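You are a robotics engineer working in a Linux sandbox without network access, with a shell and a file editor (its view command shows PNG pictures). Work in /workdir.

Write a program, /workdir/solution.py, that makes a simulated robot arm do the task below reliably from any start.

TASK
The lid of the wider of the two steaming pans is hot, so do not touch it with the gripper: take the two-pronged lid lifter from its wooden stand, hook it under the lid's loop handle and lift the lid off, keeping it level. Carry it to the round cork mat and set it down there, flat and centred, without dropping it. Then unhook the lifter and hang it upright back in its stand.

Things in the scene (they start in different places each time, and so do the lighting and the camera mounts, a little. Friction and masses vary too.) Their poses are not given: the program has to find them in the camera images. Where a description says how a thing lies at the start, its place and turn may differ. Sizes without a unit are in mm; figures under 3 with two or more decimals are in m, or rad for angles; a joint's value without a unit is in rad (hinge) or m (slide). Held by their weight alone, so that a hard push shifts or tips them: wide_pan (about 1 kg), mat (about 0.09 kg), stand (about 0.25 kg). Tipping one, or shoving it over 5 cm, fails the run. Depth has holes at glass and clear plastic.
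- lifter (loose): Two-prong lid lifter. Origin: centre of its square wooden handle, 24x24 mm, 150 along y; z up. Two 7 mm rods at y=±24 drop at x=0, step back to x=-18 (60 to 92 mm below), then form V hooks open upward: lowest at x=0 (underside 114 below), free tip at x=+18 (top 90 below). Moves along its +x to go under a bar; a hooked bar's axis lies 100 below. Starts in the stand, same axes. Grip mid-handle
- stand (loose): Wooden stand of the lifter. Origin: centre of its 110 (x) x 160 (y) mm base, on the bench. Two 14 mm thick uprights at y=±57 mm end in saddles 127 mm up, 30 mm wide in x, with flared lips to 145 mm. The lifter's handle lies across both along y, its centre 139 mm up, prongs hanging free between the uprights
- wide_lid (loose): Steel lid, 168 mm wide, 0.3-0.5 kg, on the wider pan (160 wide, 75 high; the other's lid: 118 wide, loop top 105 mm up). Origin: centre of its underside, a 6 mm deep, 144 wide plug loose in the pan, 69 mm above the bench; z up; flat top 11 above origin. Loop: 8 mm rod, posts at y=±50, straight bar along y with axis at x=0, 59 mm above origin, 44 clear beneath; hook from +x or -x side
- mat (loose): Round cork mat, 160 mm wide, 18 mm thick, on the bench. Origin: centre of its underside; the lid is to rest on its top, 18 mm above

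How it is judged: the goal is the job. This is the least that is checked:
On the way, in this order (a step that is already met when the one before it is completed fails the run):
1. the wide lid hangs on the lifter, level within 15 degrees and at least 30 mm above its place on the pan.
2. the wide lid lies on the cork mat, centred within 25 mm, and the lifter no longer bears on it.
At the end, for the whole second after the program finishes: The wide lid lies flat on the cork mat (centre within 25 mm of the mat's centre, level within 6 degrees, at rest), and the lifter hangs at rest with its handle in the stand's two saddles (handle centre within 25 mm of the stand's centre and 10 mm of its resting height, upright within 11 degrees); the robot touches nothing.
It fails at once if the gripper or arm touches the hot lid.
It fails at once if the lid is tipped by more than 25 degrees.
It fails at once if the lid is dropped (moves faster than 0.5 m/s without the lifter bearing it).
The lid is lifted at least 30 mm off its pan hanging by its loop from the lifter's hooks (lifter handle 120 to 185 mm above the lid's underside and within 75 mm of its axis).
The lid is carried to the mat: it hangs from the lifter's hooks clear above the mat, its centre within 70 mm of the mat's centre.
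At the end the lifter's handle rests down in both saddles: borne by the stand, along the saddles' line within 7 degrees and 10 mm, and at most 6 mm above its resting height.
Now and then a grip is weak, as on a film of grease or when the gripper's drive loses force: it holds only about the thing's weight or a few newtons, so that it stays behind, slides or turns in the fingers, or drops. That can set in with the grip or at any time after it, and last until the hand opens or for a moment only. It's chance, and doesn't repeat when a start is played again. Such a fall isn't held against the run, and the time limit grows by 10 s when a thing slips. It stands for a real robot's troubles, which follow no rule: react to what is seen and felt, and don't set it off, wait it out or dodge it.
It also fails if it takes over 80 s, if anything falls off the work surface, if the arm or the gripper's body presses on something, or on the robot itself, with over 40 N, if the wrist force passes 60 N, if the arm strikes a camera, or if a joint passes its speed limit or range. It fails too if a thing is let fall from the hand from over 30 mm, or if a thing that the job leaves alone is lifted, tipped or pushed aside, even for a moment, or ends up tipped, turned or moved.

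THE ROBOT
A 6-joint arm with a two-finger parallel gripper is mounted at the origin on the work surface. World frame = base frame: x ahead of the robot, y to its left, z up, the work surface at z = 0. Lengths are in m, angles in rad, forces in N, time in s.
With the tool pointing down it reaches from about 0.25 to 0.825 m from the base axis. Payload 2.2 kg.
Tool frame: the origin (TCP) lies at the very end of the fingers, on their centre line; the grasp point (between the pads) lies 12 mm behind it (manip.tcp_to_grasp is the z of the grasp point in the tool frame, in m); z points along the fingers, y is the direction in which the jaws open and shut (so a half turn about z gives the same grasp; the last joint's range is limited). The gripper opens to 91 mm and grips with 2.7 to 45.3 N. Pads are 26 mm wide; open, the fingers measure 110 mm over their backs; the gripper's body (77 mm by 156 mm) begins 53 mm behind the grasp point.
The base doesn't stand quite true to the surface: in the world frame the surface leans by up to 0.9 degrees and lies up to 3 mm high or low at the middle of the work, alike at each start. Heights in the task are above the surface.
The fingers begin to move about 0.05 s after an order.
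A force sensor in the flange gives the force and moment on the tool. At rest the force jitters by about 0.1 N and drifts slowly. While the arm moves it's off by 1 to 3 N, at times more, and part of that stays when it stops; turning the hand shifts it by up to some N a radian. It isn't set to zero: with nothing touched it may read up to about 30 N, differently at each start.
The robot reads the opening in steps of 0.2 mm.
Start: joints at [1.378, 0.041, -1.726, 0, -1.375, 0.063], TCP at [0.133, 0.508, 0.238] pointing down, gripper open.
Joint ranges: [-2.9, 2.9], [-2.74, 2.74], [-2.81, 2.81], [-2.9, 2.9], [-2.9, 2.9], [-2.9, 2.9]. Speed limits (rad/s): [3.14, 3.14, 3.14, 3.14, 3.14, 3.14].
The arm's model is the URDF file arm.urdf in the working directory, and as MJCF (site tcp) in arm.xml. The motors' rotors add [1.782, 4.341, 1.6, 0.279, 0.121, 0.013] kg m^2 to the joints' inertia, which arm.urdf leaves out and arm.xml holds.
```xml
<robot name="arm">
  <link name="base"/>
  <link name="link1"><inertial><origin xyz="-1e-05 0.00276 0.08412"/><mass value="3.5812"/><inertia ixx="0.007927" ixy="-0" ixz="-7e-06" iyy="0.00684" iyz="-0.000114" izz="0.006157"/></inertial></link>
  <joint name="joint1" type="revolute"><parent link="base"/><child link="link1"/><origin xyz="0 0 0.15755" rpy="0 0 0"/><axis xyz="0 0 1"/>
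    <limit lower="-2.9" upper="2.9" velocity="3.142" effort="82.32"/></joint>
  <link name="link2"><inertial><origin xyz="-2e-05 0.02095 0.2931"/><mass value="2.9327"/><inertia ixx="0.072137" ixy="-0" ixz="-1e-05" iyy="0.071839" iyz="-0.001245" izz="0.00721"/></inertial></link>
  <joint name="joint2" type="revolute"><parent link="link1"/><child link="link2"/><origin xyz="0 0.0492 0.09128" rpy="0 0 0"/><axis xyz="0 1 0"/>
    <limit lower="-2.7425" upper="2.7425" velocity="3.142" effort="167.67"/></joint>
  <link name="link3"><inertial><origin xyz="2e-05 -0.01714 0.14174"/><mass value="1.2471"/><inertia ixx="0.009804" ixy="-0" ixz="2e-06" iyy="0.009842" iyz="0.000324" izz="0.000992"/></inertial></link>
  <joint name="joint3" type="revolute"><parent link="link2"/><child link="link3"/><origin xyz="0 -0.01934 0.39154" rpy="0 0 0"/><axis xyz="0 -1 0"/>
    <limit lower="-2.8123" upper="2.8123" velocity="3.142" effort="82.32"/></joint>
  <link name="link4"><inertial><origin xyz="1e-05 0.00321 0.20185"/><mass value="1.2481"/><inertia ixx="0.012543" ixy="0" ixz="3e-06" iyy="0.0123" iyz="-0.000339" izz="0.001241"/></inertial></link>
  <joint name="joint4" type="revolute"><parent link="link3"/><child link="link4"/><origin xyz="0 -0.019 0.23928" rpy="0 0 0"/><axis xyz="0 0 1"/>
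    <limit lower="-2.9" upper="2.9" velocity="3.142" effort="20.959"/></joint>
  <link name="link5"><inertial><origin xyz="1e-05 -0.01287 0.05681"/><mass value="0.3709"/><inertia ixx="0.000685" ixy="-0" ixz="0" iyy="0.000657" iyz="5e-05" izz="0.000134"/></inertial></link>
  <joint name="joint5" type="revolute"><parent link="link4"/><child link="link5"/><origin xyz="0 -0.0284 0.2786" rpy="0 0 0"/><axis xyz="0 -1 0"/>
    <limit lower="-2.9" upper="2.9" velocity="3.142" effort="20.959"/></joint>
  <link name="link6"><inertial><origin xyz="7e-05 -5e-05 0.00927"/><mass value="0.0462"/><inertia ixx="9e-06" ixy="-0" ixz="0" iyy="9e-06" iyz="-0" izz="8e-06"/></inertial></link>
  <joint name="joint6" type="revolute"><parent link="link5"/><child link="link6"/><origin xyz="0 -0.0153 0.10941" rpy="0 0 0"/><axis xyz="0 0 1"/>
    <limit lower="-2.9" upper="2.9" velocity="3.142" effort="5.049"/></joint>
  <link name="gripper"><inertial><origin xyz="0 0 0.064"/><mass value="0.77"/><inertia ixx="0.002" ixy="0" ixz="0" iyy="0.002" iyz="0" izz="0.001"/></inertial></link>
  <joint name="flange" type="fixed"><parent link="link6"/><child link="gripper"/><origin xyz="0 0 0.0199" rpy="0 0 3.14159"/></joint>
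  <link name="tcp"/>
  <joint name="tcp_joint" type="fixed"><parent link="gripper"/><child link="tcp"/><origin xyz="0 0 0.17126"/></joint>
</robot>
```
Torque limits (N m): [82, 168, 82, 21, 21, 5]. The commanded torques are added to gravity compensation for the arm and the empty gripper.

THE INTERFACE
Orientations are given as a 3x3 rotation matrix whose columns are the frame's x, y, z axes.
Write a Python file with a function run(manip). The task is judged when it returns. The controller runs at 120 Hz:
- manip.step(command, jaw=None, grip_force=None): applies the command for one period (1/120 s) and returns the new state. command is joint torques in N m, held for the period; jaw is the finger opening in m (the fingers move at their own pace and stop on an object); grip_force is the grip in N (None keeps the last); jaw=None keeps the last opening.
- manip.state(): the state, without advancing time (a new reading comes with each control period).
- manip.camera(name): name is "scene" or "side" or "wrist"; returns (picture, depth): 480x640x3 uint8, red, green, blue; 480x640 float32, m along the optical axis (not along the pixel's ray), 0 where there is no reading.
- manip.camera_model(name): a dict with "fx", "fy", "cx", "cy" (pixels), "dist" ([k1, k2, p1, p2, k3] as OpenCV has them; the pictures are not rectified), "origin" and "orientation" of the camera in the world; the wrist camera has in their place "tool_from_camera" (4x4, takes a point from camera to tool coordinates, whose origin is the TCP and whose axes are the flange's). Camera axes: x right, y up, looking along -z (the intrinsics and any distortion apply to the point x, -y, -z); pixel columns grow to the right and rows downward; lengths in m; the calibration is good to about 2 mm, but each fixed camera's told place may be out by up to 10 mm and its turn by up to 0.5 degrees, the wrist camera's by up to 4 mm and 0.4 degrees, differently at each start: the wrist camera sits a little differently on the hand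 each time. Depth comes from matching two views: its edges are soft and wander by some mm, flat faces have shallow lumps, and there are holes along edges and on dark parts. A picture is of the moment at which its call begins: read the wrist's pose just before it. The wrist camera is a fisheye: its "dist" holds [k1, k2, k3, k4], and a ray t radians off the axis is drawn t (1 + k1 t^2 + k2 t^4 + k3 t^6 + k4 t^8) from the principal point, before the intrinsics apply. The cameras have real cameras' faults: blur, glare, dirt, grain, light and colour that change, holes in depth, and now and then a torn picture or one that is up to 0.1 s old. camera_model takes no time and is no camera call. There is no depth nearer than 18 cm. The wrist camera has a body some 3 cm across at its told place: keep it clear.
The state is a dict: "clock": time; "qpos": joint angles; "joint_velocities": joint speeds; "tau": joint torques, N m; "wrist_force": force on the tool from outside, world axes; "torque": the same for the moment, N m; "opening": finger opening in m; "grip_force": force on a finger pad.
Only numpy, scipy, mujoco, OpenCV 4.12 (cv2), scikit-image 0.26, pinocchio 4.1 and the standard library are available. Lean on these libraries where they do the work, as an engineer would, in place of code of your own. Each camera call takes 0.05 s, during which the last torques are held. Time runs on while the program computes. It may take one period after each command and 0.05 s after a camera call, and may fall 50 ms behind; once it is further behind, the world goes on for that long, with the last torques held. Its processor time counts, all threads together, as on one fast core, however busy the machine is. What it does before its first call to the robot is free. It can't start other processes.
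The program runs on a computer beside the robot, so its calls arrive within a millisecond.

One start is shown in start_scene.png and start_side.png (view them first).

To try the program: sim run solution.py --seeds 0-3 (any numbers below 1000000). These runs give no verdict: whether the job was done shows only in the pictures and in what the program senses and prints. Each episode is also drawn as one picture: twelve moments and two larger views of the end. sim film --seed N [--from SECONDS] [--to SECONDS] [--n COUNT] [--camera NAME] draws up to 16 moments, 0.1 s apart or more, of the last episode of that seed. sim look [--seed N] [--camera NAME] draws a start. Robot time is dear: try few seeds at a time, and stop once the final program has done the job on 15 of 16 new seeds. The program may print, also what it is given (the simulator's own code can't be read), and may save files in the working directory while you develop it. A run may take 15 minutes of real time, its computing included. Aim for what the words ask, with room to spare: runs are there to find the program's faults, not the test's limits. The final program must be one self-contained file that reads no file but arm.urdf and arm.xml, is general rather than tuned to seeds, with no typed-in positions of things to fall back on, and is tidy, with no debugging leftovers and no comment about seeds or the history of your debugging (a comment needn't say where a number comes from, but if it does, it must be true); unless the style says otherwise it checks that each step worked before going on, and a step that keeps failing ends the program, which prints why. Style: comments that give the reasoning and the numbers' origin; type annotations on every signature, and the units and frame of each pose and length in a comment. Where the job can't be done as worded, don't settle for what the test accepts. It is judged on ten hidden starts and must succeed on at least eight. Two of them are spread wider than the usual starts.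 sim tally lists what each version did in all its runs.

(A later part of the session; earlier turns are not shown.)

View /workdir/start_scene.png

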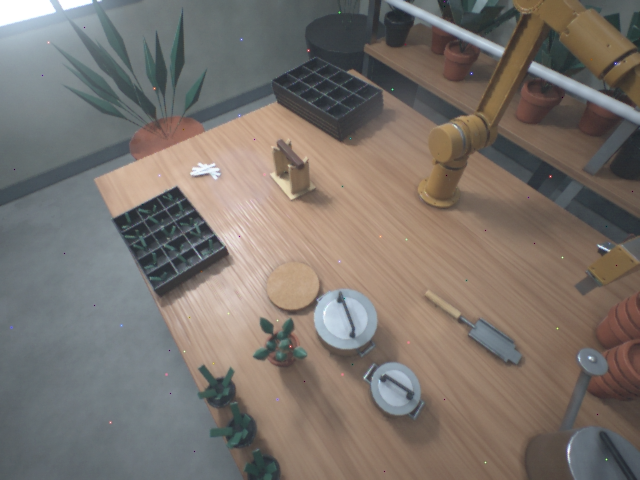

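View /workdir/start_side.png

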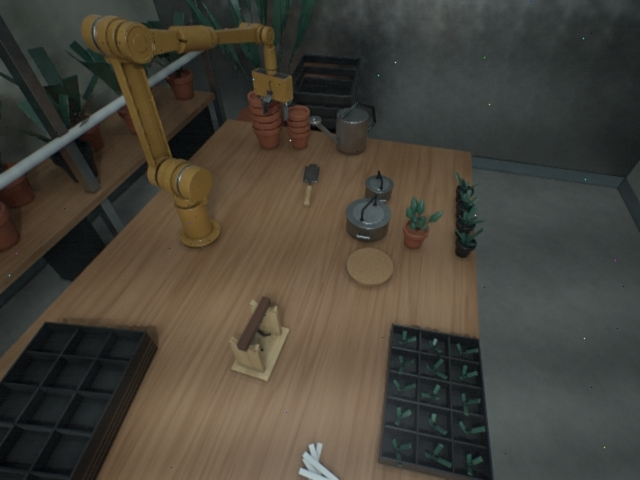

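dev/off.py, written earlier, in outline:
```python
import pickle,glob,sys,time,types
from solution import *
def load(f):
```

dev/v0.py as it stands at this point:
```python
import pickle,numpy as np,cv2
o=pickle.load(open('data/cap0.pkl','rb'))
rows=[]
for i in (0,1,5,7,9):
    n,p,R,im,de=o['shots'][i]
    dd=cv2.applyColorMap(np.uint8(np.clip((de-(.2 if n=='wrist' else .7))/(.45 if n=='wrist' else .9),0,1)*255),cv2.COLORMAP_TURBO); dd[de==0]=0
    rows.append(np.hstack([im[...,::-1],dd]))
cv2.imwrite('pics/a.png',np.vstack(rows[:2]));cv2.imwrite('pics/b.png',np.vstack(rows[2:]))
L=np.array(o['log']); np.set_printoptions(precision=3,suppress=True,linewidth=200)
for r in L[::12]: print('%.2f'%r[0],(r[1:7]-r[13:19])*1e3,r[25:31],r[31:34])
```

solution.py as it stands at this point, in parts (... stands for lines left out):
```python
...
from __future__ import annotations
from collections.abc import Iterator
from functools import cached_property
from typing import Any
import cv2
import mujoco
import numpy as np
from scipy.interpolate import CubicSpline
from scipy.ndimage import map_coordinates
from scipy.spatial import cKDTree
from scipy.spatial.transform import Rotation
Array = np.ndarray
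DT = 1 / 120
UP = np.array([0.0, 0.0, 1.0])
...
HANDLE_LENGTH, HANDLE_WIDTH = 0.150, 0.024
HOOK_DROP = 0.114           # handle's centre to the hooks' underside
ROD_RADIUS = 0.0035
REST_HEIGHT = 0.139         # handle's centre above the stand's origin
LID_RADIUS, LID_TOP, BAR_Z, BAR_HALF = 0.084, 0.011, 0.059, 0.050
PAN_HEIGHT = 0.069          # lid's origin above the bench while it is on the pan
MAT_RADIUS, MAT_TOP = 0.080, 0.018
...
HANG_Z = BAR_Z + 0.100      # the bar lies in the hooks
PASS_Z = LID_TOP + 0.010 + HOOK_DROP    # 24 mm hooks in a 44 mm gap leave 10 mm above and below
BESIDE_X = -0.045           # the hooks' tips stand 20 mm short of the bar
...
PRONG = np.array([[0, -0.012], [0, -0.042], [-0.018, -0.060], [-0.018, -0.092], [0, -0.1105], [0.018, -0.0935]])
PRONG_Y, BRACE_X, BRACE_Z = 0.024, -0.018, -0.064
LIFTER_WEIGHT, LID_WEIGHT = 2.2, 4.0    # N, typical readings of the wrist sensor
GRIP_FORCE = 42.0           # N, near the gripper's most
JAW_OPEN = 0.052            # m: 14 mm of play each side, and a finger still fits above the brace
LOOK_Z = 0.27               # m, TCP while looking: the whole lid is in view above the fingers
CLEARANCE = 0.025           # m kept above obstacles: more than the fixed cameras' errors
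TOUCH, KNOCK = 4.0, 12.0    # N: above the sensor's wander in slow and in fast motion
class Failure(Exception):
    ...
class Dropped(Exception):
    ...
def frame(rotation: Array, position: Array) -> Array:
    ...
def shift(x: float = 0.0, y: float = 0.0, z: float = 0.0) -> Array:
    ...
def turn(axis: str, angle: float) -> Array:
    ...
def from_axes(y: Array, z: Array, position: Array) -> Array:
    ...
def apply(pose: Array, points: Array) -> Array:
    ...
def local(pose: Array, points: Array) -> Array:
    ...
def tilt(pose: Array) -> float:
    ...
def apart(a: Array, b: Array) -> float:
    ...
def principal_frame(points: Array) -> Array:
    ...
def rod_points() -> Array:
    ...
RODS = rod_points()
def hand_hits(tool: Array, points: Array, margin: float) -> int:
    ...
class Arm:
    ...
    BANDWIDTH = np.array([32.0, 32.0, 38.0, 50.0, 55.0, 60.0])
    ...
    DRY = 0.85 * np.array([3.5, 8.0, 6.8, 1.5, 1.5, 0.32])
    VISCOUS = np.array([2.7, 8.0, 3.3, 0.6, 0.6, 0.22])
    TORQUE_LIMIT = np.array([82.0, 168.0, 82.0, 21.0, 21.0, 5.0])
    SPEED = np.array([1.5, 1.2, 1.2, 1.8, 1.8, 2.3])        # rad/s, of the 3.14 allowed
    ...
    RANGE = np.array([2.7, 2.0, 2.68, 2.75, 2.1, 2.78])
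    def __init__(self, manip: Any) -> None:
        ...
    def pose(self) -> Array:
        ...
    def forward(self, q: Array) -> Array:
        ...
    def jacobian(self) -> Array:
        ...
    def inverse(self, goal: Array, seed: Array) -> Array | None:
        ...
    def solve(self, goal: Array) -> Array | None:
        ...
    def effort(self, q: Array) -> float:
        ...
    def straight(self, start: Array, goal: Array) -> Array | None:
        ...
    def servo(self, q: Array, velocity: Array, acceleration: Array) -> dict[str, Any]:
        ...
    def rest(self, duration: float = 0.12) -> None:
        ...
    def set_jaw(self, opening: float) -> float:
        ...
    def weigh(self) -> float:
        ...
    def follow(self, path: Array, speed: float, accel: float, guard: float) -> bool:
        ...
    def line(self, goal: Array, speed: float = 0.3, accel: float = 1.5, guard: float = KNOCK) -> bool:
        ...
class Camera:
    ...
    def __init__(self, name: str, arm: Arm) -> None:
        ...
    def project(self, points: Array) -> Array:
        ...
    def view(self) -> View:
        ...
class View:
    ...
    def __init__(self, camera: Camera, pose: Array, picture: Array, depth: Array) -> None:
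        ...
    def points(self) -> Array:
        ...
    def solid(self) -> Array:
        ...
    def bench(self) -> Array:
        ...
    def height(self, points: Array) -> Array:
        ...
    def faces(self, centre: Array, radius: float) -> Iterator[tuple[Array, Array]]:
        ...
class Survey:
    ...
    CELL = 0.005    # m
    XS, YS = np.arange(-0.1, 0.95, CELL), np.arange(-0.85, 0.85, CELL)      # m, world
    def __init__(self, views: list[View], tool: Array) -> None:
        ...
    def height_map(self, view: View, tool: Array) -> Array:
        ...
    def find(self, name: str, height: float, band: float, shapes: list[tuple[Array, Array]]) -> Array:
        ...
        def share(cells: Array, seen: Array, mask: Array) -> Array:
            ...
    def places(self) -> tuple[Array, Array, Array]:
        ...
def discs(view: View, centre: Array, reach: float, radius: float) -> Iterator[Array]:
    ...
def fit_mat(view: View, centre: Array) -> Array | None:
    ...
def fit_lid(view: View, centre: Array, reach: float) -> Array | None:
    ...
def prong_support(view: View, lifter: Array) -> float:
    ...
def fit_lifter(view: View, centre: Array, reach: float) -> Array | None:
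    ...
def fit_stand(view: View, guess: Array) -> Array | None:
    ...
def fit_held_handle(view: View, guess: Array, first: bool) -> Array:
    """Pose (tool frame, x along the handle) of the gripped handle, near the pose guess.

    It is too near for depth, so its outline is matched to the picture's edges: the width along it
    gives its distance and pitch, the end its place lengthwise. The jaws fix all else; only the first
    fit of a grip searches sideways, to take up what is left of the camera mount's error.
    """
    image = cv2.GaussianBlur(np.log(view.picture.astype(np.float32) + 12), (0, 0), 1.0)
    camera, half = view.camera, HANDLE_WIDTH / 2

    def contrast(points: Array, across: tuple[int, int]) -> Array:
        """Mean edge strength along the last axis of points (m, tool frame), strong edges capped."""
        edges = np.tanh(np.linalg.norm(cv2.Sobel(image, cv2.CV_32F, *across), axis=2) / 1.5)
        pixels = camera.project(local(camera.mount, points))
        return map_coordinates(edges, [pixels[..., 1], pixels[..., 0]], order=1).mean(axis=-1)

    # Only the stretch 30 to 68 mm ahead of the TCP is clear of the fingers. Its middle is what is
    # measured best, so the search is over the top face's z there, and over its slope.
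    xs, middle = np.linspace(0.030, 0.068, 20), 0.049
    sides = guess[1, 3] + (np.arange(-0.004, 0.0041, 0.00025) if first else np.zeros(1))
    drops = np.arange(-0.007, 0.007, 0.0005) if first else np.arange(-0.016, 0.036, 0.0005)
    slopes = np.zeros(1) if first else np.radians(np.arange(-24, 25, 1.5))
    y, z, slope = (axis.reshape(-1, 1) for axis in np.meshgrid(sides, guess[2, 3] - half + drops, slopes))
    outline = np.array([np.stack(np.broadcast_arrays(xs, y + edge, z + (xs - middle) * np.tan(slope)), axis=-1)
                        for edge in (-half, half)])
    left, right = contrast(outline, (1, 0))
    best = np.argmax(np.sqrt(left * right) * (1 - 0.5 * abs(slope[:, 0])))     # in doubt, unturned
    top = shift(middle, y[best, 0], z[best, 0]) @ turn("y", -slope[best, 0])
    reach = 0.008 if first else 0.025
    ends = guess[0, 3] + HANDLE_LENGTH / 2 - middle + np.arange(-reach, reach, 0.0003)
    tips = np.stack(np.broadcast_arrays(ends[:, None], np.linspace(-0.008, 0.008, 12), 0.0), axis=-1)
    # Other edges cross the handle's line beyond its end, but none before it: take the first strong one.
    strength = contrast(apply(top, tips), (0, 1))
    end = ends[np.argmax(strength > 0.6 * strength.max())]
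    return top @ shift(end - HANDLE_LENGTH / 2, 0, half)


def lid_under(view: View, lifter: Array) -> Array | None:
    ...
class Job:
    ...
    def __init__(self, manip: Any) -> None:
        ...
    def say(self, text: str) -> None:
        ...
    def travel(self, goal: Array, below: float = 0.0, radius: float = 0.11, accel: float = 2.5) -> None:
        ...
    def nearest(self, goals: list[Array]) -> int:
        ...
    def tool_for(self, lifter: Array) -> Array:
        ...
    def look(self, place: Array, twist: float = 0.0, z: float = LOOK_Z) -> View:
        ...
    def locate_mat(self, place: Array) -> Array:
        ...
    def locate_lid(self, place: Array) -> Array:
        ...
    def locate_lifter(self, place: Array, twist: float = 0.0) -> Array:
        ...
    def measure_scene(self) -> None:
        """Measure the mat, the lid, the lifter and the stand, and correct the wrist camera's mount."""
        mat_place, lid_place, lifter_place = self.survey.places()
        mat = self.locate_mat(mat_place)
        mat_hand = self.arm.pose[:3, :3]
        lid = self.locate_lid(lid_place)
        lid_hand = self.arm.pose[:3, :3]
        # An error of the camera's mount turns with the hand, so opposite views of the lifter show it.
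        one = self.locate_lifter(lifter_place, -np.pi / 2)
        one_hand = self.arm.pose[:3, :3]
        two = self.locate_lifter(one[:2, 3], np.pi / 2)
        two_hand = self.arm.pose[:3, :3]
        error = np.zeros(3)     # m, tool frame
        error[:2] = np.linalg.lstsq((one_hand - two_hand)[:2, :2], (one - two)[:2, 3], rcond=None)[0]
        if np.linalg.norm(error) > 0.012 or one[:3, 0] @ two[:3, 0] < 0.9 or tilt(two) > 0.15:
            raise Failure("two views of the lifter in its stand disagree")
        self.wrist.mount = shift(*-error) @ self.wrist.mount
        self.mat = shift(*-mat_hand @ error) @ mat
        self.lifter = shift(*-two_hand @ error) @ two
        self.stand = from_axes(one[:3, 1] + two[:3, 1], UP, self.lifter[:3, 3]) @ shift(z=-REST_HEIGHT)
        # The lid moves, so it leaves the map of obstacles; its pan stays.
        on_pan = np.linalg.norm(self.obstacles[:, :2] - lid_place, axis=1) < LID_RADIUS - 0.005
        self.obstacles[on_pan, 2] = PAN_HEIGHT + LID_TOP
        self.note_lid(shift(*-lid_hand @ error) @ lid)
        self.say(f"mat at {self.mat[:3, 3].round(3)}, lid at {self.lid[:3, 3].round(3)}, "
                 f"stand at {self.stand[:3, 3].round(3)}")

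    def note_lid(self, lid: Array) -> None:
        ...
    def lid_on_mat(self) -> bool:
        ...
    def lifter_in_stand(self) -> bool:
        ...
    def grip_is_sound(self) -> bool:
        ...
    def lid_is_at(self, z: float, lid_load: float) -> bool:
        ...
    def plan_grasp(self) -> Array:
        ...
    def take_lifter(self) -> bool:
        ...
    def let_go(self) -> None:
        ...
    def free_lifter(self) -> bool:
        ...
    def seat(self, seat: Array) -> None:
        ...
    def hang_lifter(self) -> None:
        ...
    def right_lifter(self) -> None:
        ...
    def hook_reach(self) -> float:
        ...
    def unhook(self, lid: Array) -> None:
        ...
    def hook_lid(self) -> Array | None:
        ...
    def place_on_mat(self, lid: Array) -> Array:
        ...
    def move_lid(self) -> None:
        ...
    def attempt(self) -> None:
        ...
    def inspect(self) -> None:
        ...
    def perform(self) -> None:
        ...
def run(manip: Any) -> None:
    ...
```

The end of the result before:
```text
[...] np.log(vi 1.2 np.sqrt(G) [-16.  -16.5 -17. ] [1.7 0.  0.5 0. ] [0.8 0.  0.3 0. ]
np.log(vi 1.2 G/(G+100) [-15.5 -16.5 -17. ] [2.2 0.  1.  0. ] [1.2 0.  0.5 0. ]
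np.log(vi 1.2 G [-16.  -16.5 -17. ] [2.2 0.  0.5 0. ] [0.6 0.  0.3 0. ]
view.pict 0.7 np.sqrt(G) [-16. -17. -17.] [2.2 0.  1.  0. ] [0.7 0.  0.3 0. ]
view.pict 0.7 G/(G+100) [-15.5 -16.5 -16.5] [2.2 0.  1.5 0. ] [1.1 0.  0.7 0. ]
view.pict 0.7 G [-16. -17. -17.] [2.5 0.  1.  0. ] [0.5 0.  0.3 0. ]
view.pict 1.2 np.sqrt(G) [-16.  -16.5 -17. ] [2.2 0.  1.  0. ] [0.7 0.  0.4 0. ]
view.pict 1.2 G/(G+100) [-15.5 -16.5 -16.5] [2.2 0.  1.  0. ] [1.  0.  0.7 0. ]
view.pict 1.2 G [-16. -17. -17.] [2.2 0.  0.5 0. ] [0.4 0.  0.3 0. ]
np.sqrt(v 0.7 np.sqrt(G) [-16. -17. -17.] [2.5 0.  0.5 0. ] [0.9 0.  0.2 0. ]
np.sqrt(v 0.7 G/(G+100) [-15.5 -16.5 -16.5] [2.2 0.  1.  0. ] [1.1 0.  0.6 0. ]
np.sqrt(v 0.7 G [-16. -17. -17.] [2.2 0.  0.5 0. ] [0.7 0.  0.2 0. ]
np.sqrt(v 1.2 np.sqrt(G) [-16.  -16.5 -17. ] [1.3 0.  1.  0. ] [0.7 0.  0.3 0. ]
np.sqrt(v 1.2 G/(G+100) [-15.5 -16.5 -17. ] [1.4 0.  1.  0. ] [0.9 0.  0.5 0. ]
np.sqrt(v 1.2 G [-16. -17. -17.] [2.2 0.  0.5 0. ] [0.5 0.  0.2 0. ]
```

```bash
cd /workdir; python3 - <<'EOF'
s=open('solution.py').read()
def rep(a,b):
    global s
    assert s.count(a)==1,a; s=s.replace(a,b)
rep("+ 12), (0, 0), 1.0)","+ 12), (0, 0), 1.2)")
rep("strong edges capped","strong edges played down")
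rep("np.tanh(np.linalg.norm(cv2.Sobel(image, cv2.CV_32F, *across), axis=2) / 1.5)","np.sqrt(np.linalg.norm(cv2.Sobel(image, cv2.CV_32F, *across), axis=2))")
rep("""    drops = np.arange(-0.007, 0.007, 0.0005) if first else np.arange(-0.016, 0.036, 0.0005)
""","""    # The rounded edges put the outline some 3 mm below the top face.
    drops = np.arange(-0.004, 0.010, 0.0005) if first else np.arange(-0.016, 0.036, 0.0005)
""")
rep("""        self.wrist.mount = shift(*-error) @ self.wrist.mount
""","""        stand = fit_stand(self.scenery, from_axes(two[:3, 1], UP, two[:3, 3]))
        if stand is None:
            raise Failure("the wrist camera does not find the stand")
        self.wrist.mount = shift(*-error) @ self.wrist.mount
""")
rep("""        self.stand = from_axes(one[:3, 1] + two[:3, 1], UP, self.lifter[:3, 3]) @ shift(z=-REST_HEIGHT)
""","""        self.stand = shift(*-two_hand @ error) @ stand
""")
open('solution.py','w').write(s)
EOF
cat > dev/wrap.py <<'EOF'
"""Development wrapper: records pictures and states; can weaken or open the grip to exercise the recovery."""
import sys,pickle,json,time,traceback,os
sys.path.insert(0,'/workdir')
import numpy as np, solution
class Spy:
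    def __init__(s,m,fault): s.m=m; s.fault=fault; s.shots=[]; s.log=[]; s.t0=None; s.jaw=None; s.phase=0; s.job=None
    def camera_model(s,n): return s.m.camera_model(n)
    def mask(s,st):
        if s.phase==1 and s.fault.get('hide',1): st=dict(st); st['grip_force']=42.*(st['grip_force']>0)
        return st
    def state(s): return s.mask(s.m.state())
    def camera(s,n):
        st=s.m.state(); im,de=s.m.camera(n); s.shots.append((n,st['clock'],st['qpos'],im,de,s.job.wrist.mount if s.job else None)); return im,de
    def step(s,tau,jaw=None,grip_force=None):
        t=s.m.state()['clock']; f=s.fault
        if jaw is not None and s.phase==1: s.phase=2
        if s.phase==0 and s.t0 is not None and t>s.t0+f['delay']:
            s.phase=1; print('[inject %s at %.1f]'%(f['kind'],t))
            if f['kind']=='weak': grip_force=2.7
            else: jaw=f.get('gap',.028)
        elif s.phase==1 and t>s.t0+f['delay']+f['last']: s.phase=2; jaw=0.; grip_force=42.
        st=s.m.step(tau,jaw=jaw,grip_force=grip_force); s.log.append(np.r_[st['clock'],st['qpos'],st['wrist_force'],st['opening'],st['grip_force']]); return s.mask(st)
def run(manip):
    faults=json.load(open('/workdir/dev/fault.json')); c=manip.camera_model('scene')['origin']; key='%05d'%(abs(c[0]*1e7)%1e5)
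    spy=Spy(manip,faults.get(key,faults.get('*',{}))); print('key',key,spy.fault)
    if spy.fault:
        name=spy.fault['at']; orig=getattr(solution.Job,name)
        def hook(self,*a,**k):
            if spy.t0 is None: spy.t0=manip.state()['clock']
            return orig(self,*a,**k)
        setattr(solution.Job,name,hook)
    solution.cv2.setNumThreads(1)
    try: spy.job=solution.Job(spy); spy.job.perform()
    except Exception: traceback.print_exc(file=sys.stdout)
    pickle.dump(dict(models={n:manip.camera_model(n) for n in('scene','side','wrist')},shots=spy.shots,log=np.array(spy.log)),open(f'/workdir/data/w_{key}.pkl','wb'))
EOF
echo '{}' > dev/fault.json; time sim run dev/wrap.py --seeds 0-3
```

```text
seed 0: ran (40.84 s, 0.44 s of it while the program computed)
  peaks (forces smoothed over 0.04 s; joint_speed as a share of its limit): {'wrist_N': 9.04, 'joint_speed': 0.73}
  printed:
    key 60855 {}
      9.5 s  mat at [0.547 0.007 0.022], lid at [0.541 0.398 0.068], stand at [ 0.485 -0.344  0.008]
     20.9 s  the lid hangs on the hooks (5.4 N)
     26.8 s  the lid lies on the mat
     39.5 s  done: lid 0.7 mm from the mat's centre and 0.7 degrees from level, handle [-0.5 -0.7 -0.3] mm from its seat
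seed 1: ran (37.68 s, 0.52 s of it while the program computed)
  peaks (forces smoothed over 0.04 s; joint_speed as a share of its limit): {'wrist_N': 8.15, 'joint_speed': 0.73}
  printed:
    key 02945 {}
      7.7 s  mat at [0.49  0.085 0.019], lid at [ 0.701 -0.037  0.071], stand at [ 0.479 -0.328  0.006]
     18.2 s  the lid hangs on the hooks (4.5 N)
     23.9 s  the lid lies on the mat
     36.4 s  done: lid 2.0 mm from the mat's centre and 0.8 degrees from level, handle [0.2 0.1 0.2] mm from its seat
seed 2: ran (40.99 s, 0.5 s of it while the program computed)
  peaks (forces smoothed over 0.04 s; joint_speed as a share of its limit): {'wrist_N': 8.36, 'joint_speed': 0.73}
  printed:
    key 39751 {}
     11.0 s  mat at [ 0.683 -0.097  0.019], lid at [0.515 0.142 0.069], stand at [ 0.49  -0.342  0.005]
     22.0 s  the lid hangs on the hooks (4.7 N)
     27.1 s  the lid lies on the mat
     39.7 s  done: lid 1.7 mm from the mat's centre and 1.0 degrees from level, handle [-0.3 -0.6  0.2] mm from its seat
seed 3: ran (38.64 s, 0.49 s of it while the program computed)
  peaks (forces smoothed over 0.04 s; joint_speed as a share of its limit): {'wrist_N': 8.82, 'joint_speed': 0.73}
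  printed:
    key 45128 {}
      9.3 s  mat at [0.408 0.122 0.021], lid at [ 0.719 -0.023  0.072], stand at [ 0.479 -0.23   0.006]
     19.9 s  the lid hangs on the hooks (5.5 N)
     26.1 s  the lid lies on the mat
     37.3 s  done: lid 2.1 mm from the mat's centre and 0.8 degrees from level, handle [-0.2 -0.2  0.1] mm from its seat
seed 0 drawn, picture: /workdir/pics/film_13_0.png
seed 1 drawn, picture: /workdir/pics/film_13_1.png
seed 2 drawn, picture: /workdir/pics/film_13_2.png
seed 3 drawn, picture: /workdir/pics/film_13_3.png
4 run

real	1m31.829s
user	0m0.049s
sys	0m0.006s
```

View /workdir/pics/film_13_1.png

```bash
cd /workdir; cat > dev/fault.json <<'EOF'
{"60855":{"kind":"drop","at":"hook_lid","delay":2.2,"last":0.5},
 "02945":{"kind":"weak","at":"hook_lid","delay":0.5,"last":100},
 "39751":{"kind":"drop","at":"place_on_mat","delay":1.6,"last":0.5},
 "45128":{"kind":"drop","at":"hang_lifter","delay":1.8,"last":0.5}}
EOF
time sim run dev/wrap.py --seeds 0-3
```

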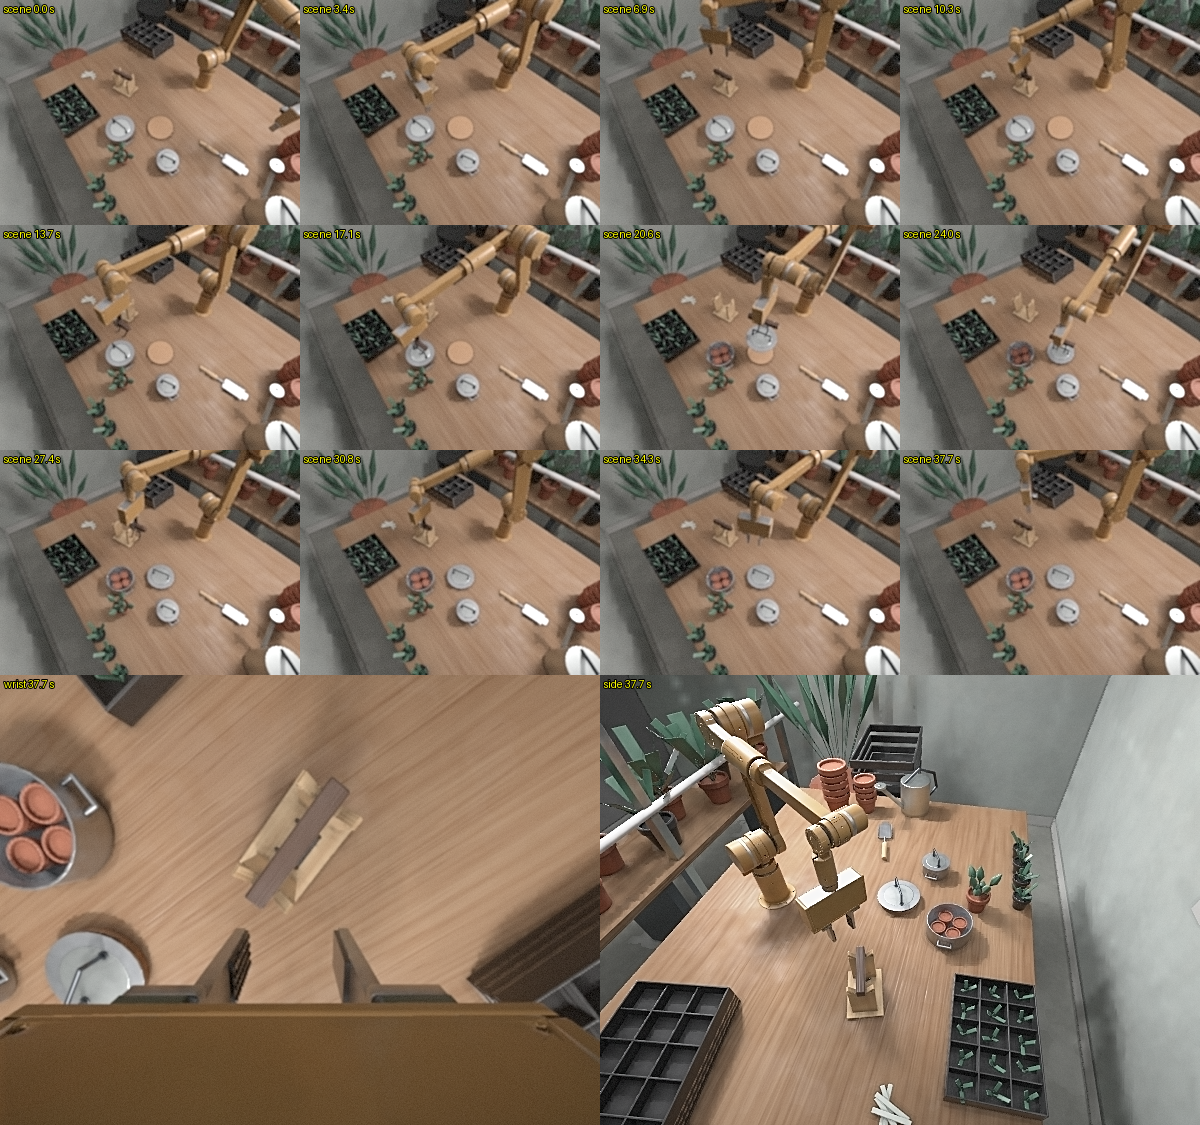

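```text
seed 0: stopped at 84.36 s: the program stopped with an error, or used up its computing time (84.36 s, 0.45 s of it while the program computed)
  peaks (forces smoothed over 0.04 s; joint_speed as a share of its limit): {'wrist_N': 9.02, 'joint_speed': 0.73}
  printed:
    Traceback (most recent call last):
      File "/workdir/dev/wrap.py", line 35, in run
        pickle.dump(dict(models={n:manip.camera_model(n) for n in('scene','side','wrist')},shots=spy.shots,log=np.array(spy.log)),open(f'/workdir/data/w_{key}.pkl','wb'))
        ~~~~~~~~~~~^^^^^^^^^^^^^^^^^^^^^^^^^^^^^^^^^^^^^^^^^^^^^^^^^^^^^^^^^^^^^^^^^^^^^^^^^^^^^^^^^^^^^^^^^^^^^^^^^^^^^^^^^^^^^^^^^^^^^^^^^^^^^^^^^^^^^^^^^^^^^^^^^^^^^^^
    OSError: [Errno 27] File too large
    key 60855 {'kind': 'drop', 'at': 'hook_lid', 'delay': 2.2, 'last': 0.5}
      9.5 s  mat at [0.547 0.007 0.022], lid at [0.541 0.398 0.068], stand at [ 0.485 -0.344  0.008]
     14.1 s  the handle has slipped 5 mm down and 0 mm along, and turned 0 degrees
    [inject drop at 26.2]
     27.3 s  the lifter has slipped out of the fingers
     63.3 s  the lid hangs on the hooks (5.4 N)
     69.1 s  the lid lies on the mat
     84.4 s  done: lid 0.9 mm from the mat's centre and 0.6 degrees from level, handle [-0.2  0.1 -0.3] mm from its seat
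seed 1: ran (68.18 s, 0.51 s of it while the program computed)
  peaks (forces smoothed over 0.04 s; joint_speed as a share of its limit): {'wrist_N': 8.21, 'joint_speed': 0.73}
  printed:
    key 02945 {'kind': 'weak', 'at': 'hook_lid', 'delay': 0.5, 'last': 100}
      7.6 s  mat at [0.491 0.084 0.019], lid at [ 0.7   -0.038  0.071], stand at [ 0.479 -0.328  0.006]
    [inject weak at 12.3]
     18.1 s  the handle has slipped 9 mm down and -0 mm along, and turned 0 degrees
     18.1 s  the lid does not hang securely
     23.2 s  the handle has slipped 14 mm down and -0 mm along, and turned 0 degrees
     34.7 s  the handle has slipped 12 mm down and -0 mm along, and turned 0 degrees
     49.7 s  the lid hangs on the hooks (4.7 N)
     55.4 s  the lid lies on the mat
     66.8 s  done: lid 1.7 mm from the mat's centre and 0.8 degrees from level, handle [-0.2  0.2  0.2] mm from its seat
seed 2: ran (30.41 s, 0.44 s of it while the program computed)
  peaks (forces smoothed over 0.04 s; joint_speed as a share of its limit): {'wrist_N': 8.19, 'joint_speed': 0.73}
  printed:
    key 39751 {'kind': 'drop', 'at': 'place_on_mat', 'delay': 1.6, 'last': 0.5}
     10.9 s  mat at [ 0.683 -0.098  0.019], lid at [0.514 0.141 0.069], stand at [ 0.49  -0.342  0.005]
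     22.0 s  the lid hangs on the hooks (4.8 N)
    [inject drop at 23.6]
     24.7 s  the lifter has slipped out of the fingers
    Traceback (most recent call last):
      File "/workdir/dev/wrap.py", line 33, in run
        try: spy.job=solution.Job(spy); spy.job.perform()
                                        ~~~~~~~~~~~~~~~^^
      File "/workdir/solution.py", line 1047, in perform
        self.attempt()
        ~~~~~~~~~~~~^^
      File "/workdir/solution.py", line 1020, in attempt
        if not self.take_lifter():
               ~~~~~~~~~~~~~~~~^^
      File "/workdir/solution.py", line 832, in take_lifter
        arm, grasp = self.arm, self.plan_grasp()
                               ~~~~~~~~~~~~~~~^^
      File "/workdir/solution.py", line 828, in plan_grasp
        raise Failure("the lifter lies where the hand cannot take it safely")
    solution.Failure: the lifter lies where the hand cannot take it safely
seed 3: ran (35.78 s, 0.43 s of it while the program computed)
  peaks (forces smoothed over 0.04 s; joint_speed as a share of its limit): {'wrist_N': 8.82, 'joint_speed': 0.73}
  printed:
    key 45128 {'kind': 'drop', 'at': 'hang_lifter', 'delay': 1.8, 'last': 0.5}
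      9.3 s  mat at [0.407 0.122 0.021], lid at [ 0.719 -0.023  0.072], stand at [ 0.479 -0.23   0.006]
     19.9 s  the lid hangs on the hooks (5.6 N)
     26.1 s  the lid lies on the mat
    [inject drop at 29.7]
     30.8 s  the lifter has slipped out of the fingers
     34.5 s  done: lid 2.0 mm from the mat's centre and 0.8 degrees from level, handle [ 1.3 -8.   0.1] mm from its seat
seed 0 drawn, picture: /workdir/pics/film_17_0.png
seed 1 drawn, picture: /workdir/pics/film_17_1.png
seed 2 drawn, picture: /workdir/pics/film_17_2.png
seed 3 drawn, picture: /workdir/pics/film_17_3.png
4 run

real	3m17.747s
user	0m0.039s
sys	0m0.015s
```

View /workdir/pics/film_17_0.png

View /workdir/pics/film_17_2.png

```bash
cd /workdir; wc solution.py; ls -la data; cat > dev/v6.py <<'EOF'
import pickle,numpy as np,cv2,sys
o=pickle.load(open(f'data/w_{sys.argv[1]}.pkl','rb')); t0,t1=map(float,sys.argv[2:4]); T=[]
for n,t,q,im,de,m in o['shots']:
    if n=='wrist' and t0<t<t1:
        if im.ndim==1: im=cv2.imdecode(im,1)
        a=im[20:380,170:470,::-1].copy(); cv2.putText(a,'%.1f'%t,(5,20),0,.7,(0,255,255),2); T.append(a)
while len(T)%6: T.append(T[0]*0)
cv2.imwrite('pics/a.png',np.vstack([np.hstack(T[i:i+6]) for i in range(0,len(T),6)]))
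EOF
python3 dev/v6.py 02945 9 46; sim film --seed 0 --from 34 --to 52 --n 16 --camera side
```

View /workdir/pics/a.png

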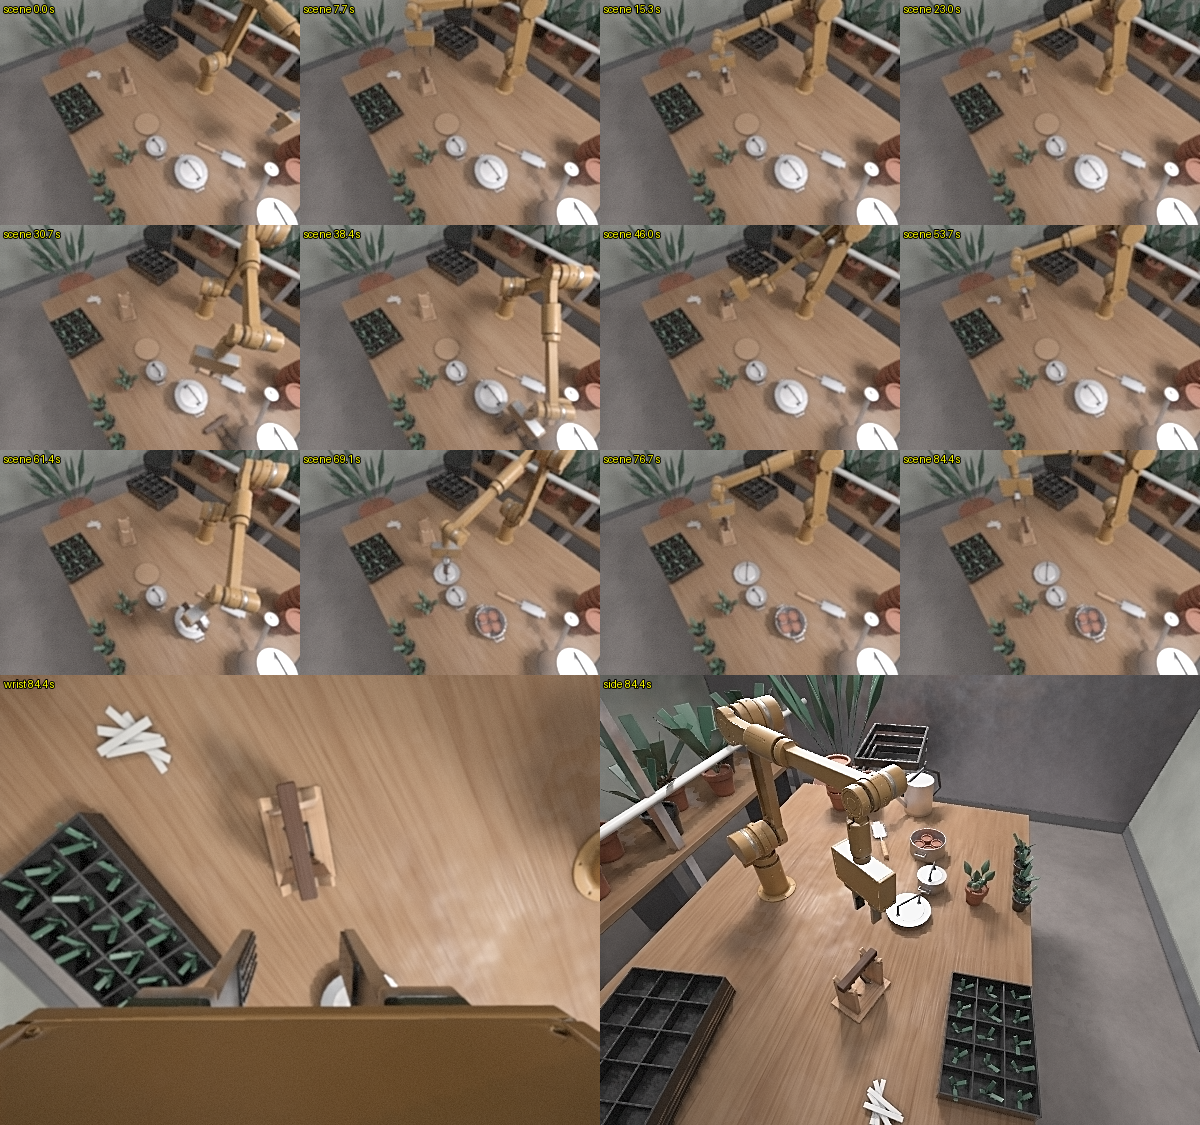

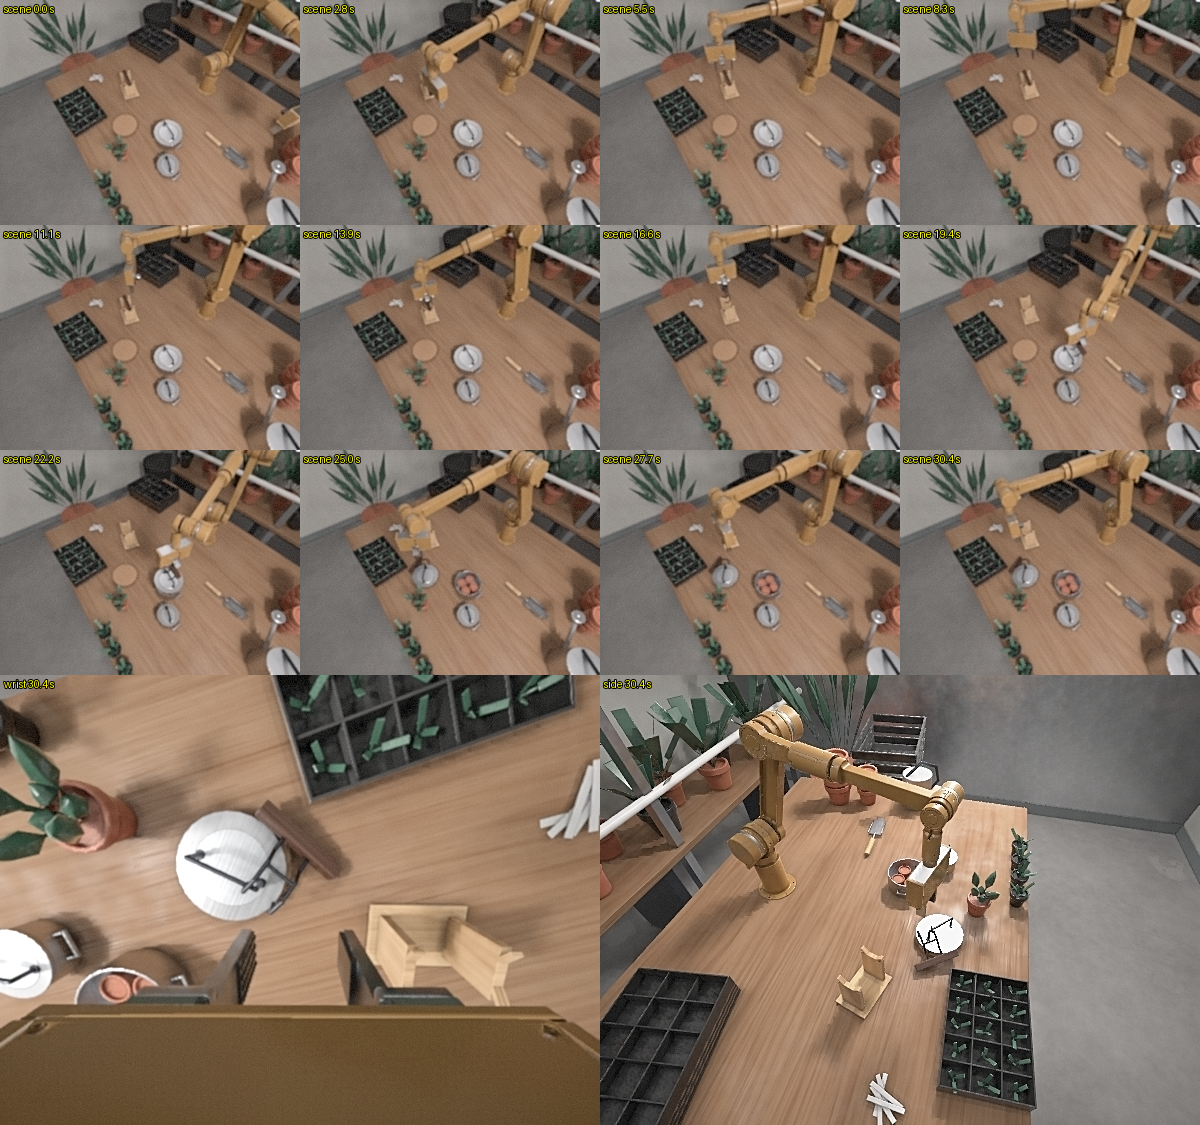

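```text
 1068  7151 55916 solution.py
total 504684
drwxr-xr-x 2 agent agent     4096 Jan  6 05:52 .
drwxr-xr-x 5 agent agent     4096 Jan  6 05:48 ..
-rw-r--r-- 1 agent agent 28298877 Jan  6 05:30 cap0.pkl
-rw-r--r-- 1 agent agent 30280829 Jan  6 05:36 cap1_1799213782268745935.pkl
-rw-r--r-- 1 agent agent 30289879 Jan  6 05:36 cap1_1799213782635263309.pkl
-rw-r--r-- 1 agent agent 30289531 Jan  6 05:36 cap1_1799213782873984773.pkl
-rw-r--r-- 1 agent agent 30295273 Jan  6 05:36 cap1_1799213785022955194.pkl
-rw-r--r-- 1 agent agent 54425381 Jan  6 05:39 nom_1799213967932662785.pkl
-rw-r--r-- 1 agent agent 54413549 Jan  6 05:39 nom_1799213968076068455.pkl
-rw-r--r-- 1 agent agent 54425381 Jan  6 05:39 nom_1799213968878179333.pkl
-rw-r--r-- 1 agent agent 65266496 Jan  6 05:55 w_02945.pkl
-rw-r--r-- 1 agent agent 36881961 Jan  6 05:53 w_39751.pkl
-rw-r--r-- 1 agent agent 34793944 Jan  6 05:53 w_45128.pkl
-rw-r--r-- 1 agent agent 67108864 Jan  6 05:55 w_60855.pkl
picture: /workdir/pics/part_1_0.png
```

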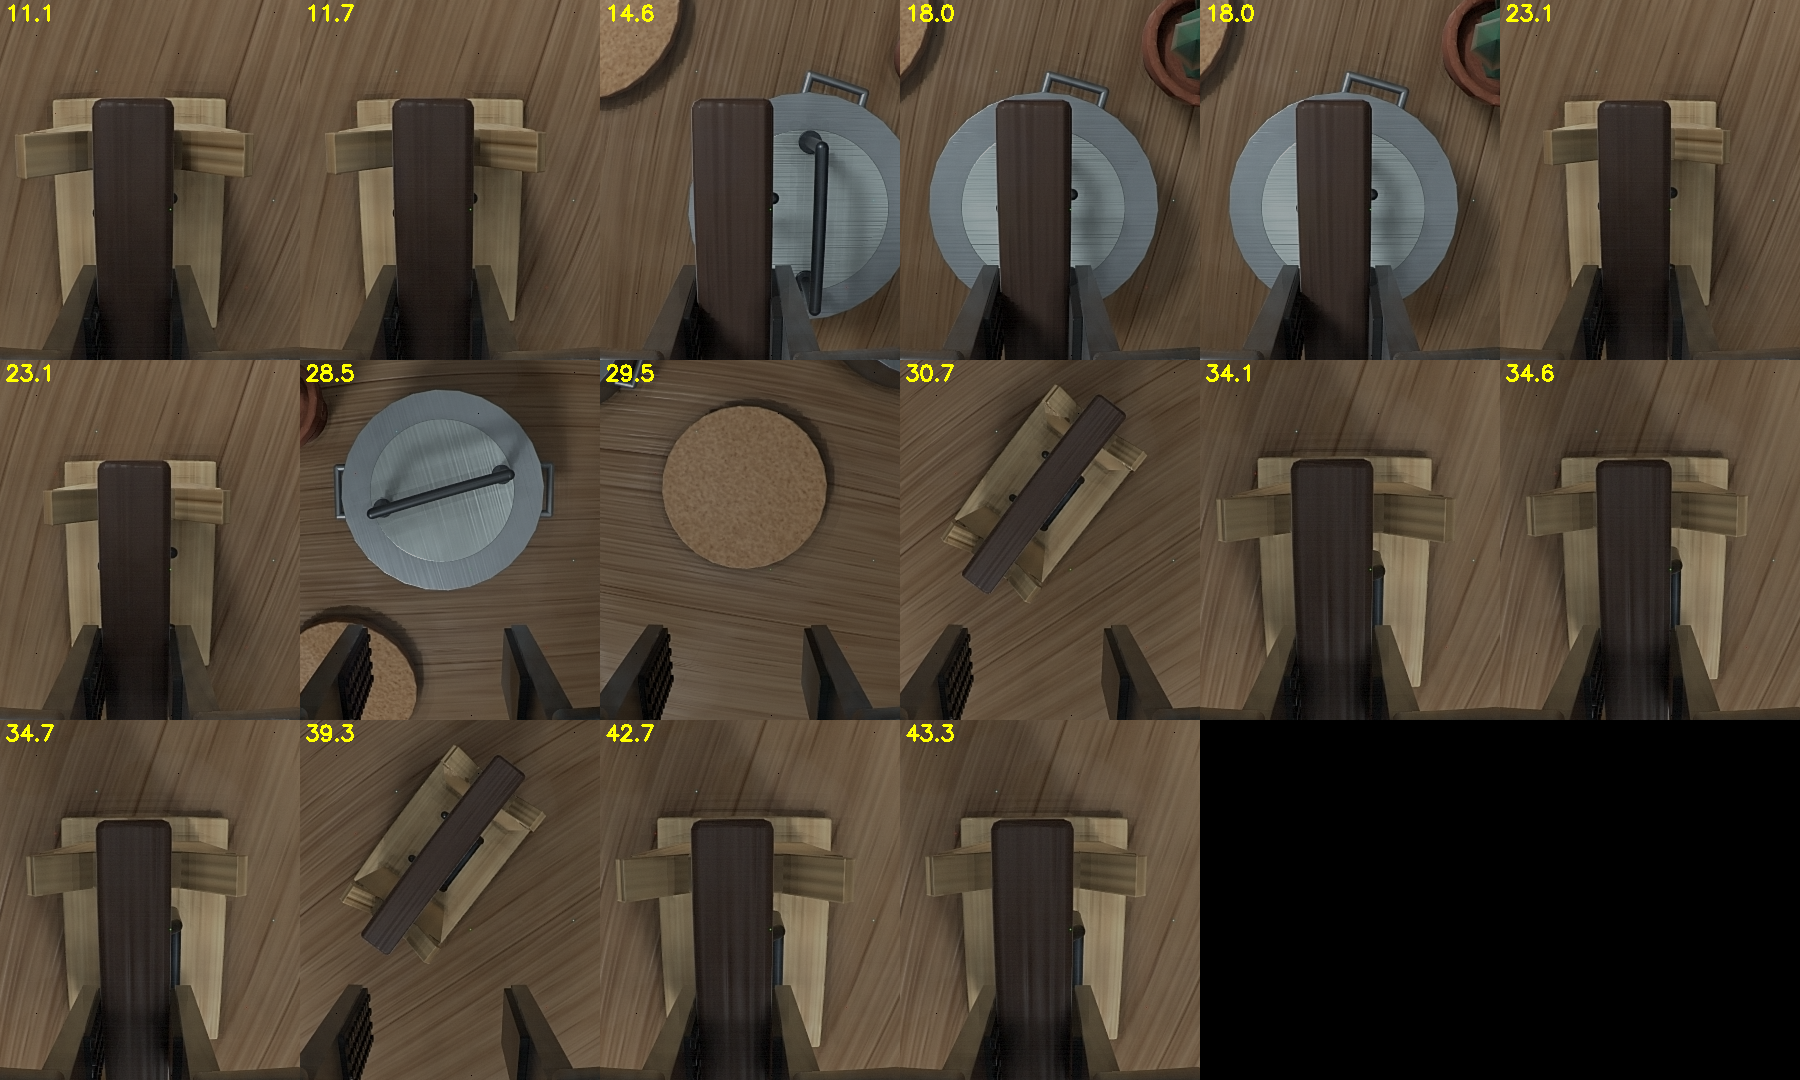

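View /workdir/pics/part_1_0.png

```bash
cd /workdir; cat > dev/v7.py <<'EOF'
import sys; sys.path.insert(0,'dev')
from off import *
for k in ('02945','45128'):
    o=pickle.load(open(f'data/w_{k}.pkl','rb')); L=o['log']; f=u=L[0,7:10]; H=[]
    for r in L: f=f+.6*(r[7:10]-f); u=u+(f-u)*DT/.5; H.append(np.linalg.norm(f-u))
    H=np.array(H); print(k,' '.join(f'{t}:{H[(L[:,0]>=t)&(L[:,0]<t+1)].max():.1f}' for t in range(1,int(L[-1,0]))))
o=pickle.load(open('data/w_39751.pkl','rb')); man=types.SimpleNamespace(camera_model=lambda n:o['models'][n],state=lambda:{'qpos':np.zeros(6)})
arm=Arm(man); cam=Camera('wrist',arm); n,t,q,im,de,m=o['shots'][-1]; cam.mount=m; v=View(cam,arm.forward(q)@m,im,de)
l=fit_lifter(v,v.pose[:2,3],.35); lid=fit_lid(v,v.pose[:2,3],.35); print(d(l),v.height(l[:3,3]),l[2,:3]*100,d(lid),v.height(lid[:3,3]),local(lid,l[:3,3])*1e3,prong_support(v,l))
EOF
python3 dev/v7.py
```

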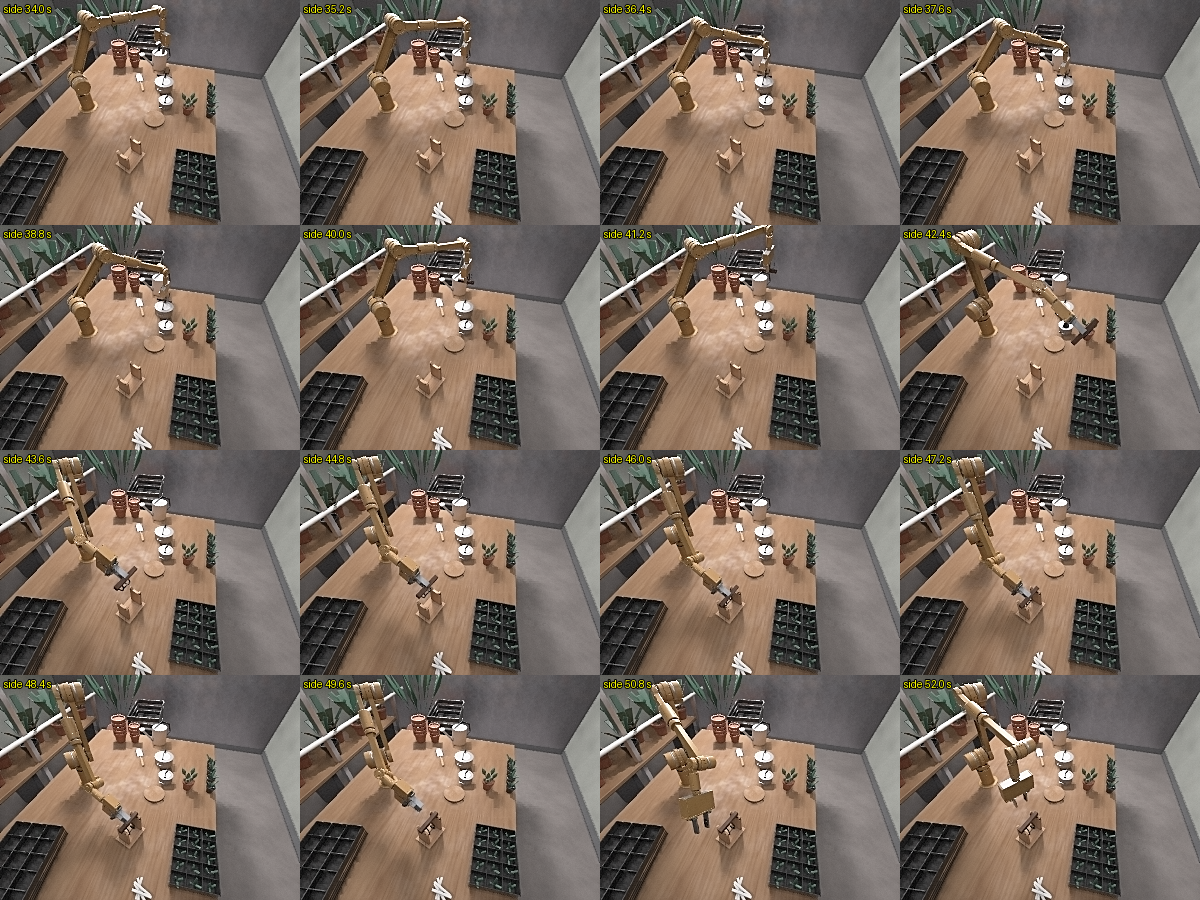

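```text
02945 1:2.6 2:2.1 3:3.5 4:3.7 5:3.6 6:3.6 7:2.7 8:3.4 9:1.0 10:0.7 11:3.7 12:2.3 13:2.5 14:2.6 15:1.1 16:1.1 17:2.7 18:2.8 19:1.9 20:2.4 21:2.6 22:2.0 23:1.0 24:4.6 25:3.8 26:1.9 27:3.1 28:2.0 29:2.7 30:3.0 31:2.7 32:0.9 33:1.0 34:1.8 35:1.2 36:0.9 37:1.6 38:2.3 39:2.5 40:1.3 41:0.7 42:3.8 43:2.7 44:2.4 45:2.6 46:1.3 47:0.9 48:4.4 49:3.8 50:2.4 51:2.0 52:2.1 53:2.1 54:4.1 55:1.0 56:1.0 57:1.7 58:2.2 59:2.4 60:1.9 61:0.7 62:5.3 63:1.7 64:3.2 65:2.4
45128 1:3.3 2:2.6 3:1.8 4:2.3 5:1.1 6:1.9 7:1.3 8:2.0 9:2.3 10:2.0 11:0.9 12:1.3 13:3.7 14:2.2 15:2.9 16:2.0 17:1.1 18:1.2 19:4.8 20:2.6 21:1.9 22:2.4 23:1.9 24:3.9 25:4.8 26:0.8 27:1.6 28:1.8 29:3.0 30:2.4 31:1.5 32:4.2 33:3.0
[ 692.8 -196.5   29.3] yaw 108.3 tilt 118.4 0.027500028847801256 [-86.9  14.  -47.5] [684.2 -87.1  19.2] yaw 137.9 tilt 1.4 0.018975521121921305 [-79.7  75.6   9.1] 0.8783783783783784
```

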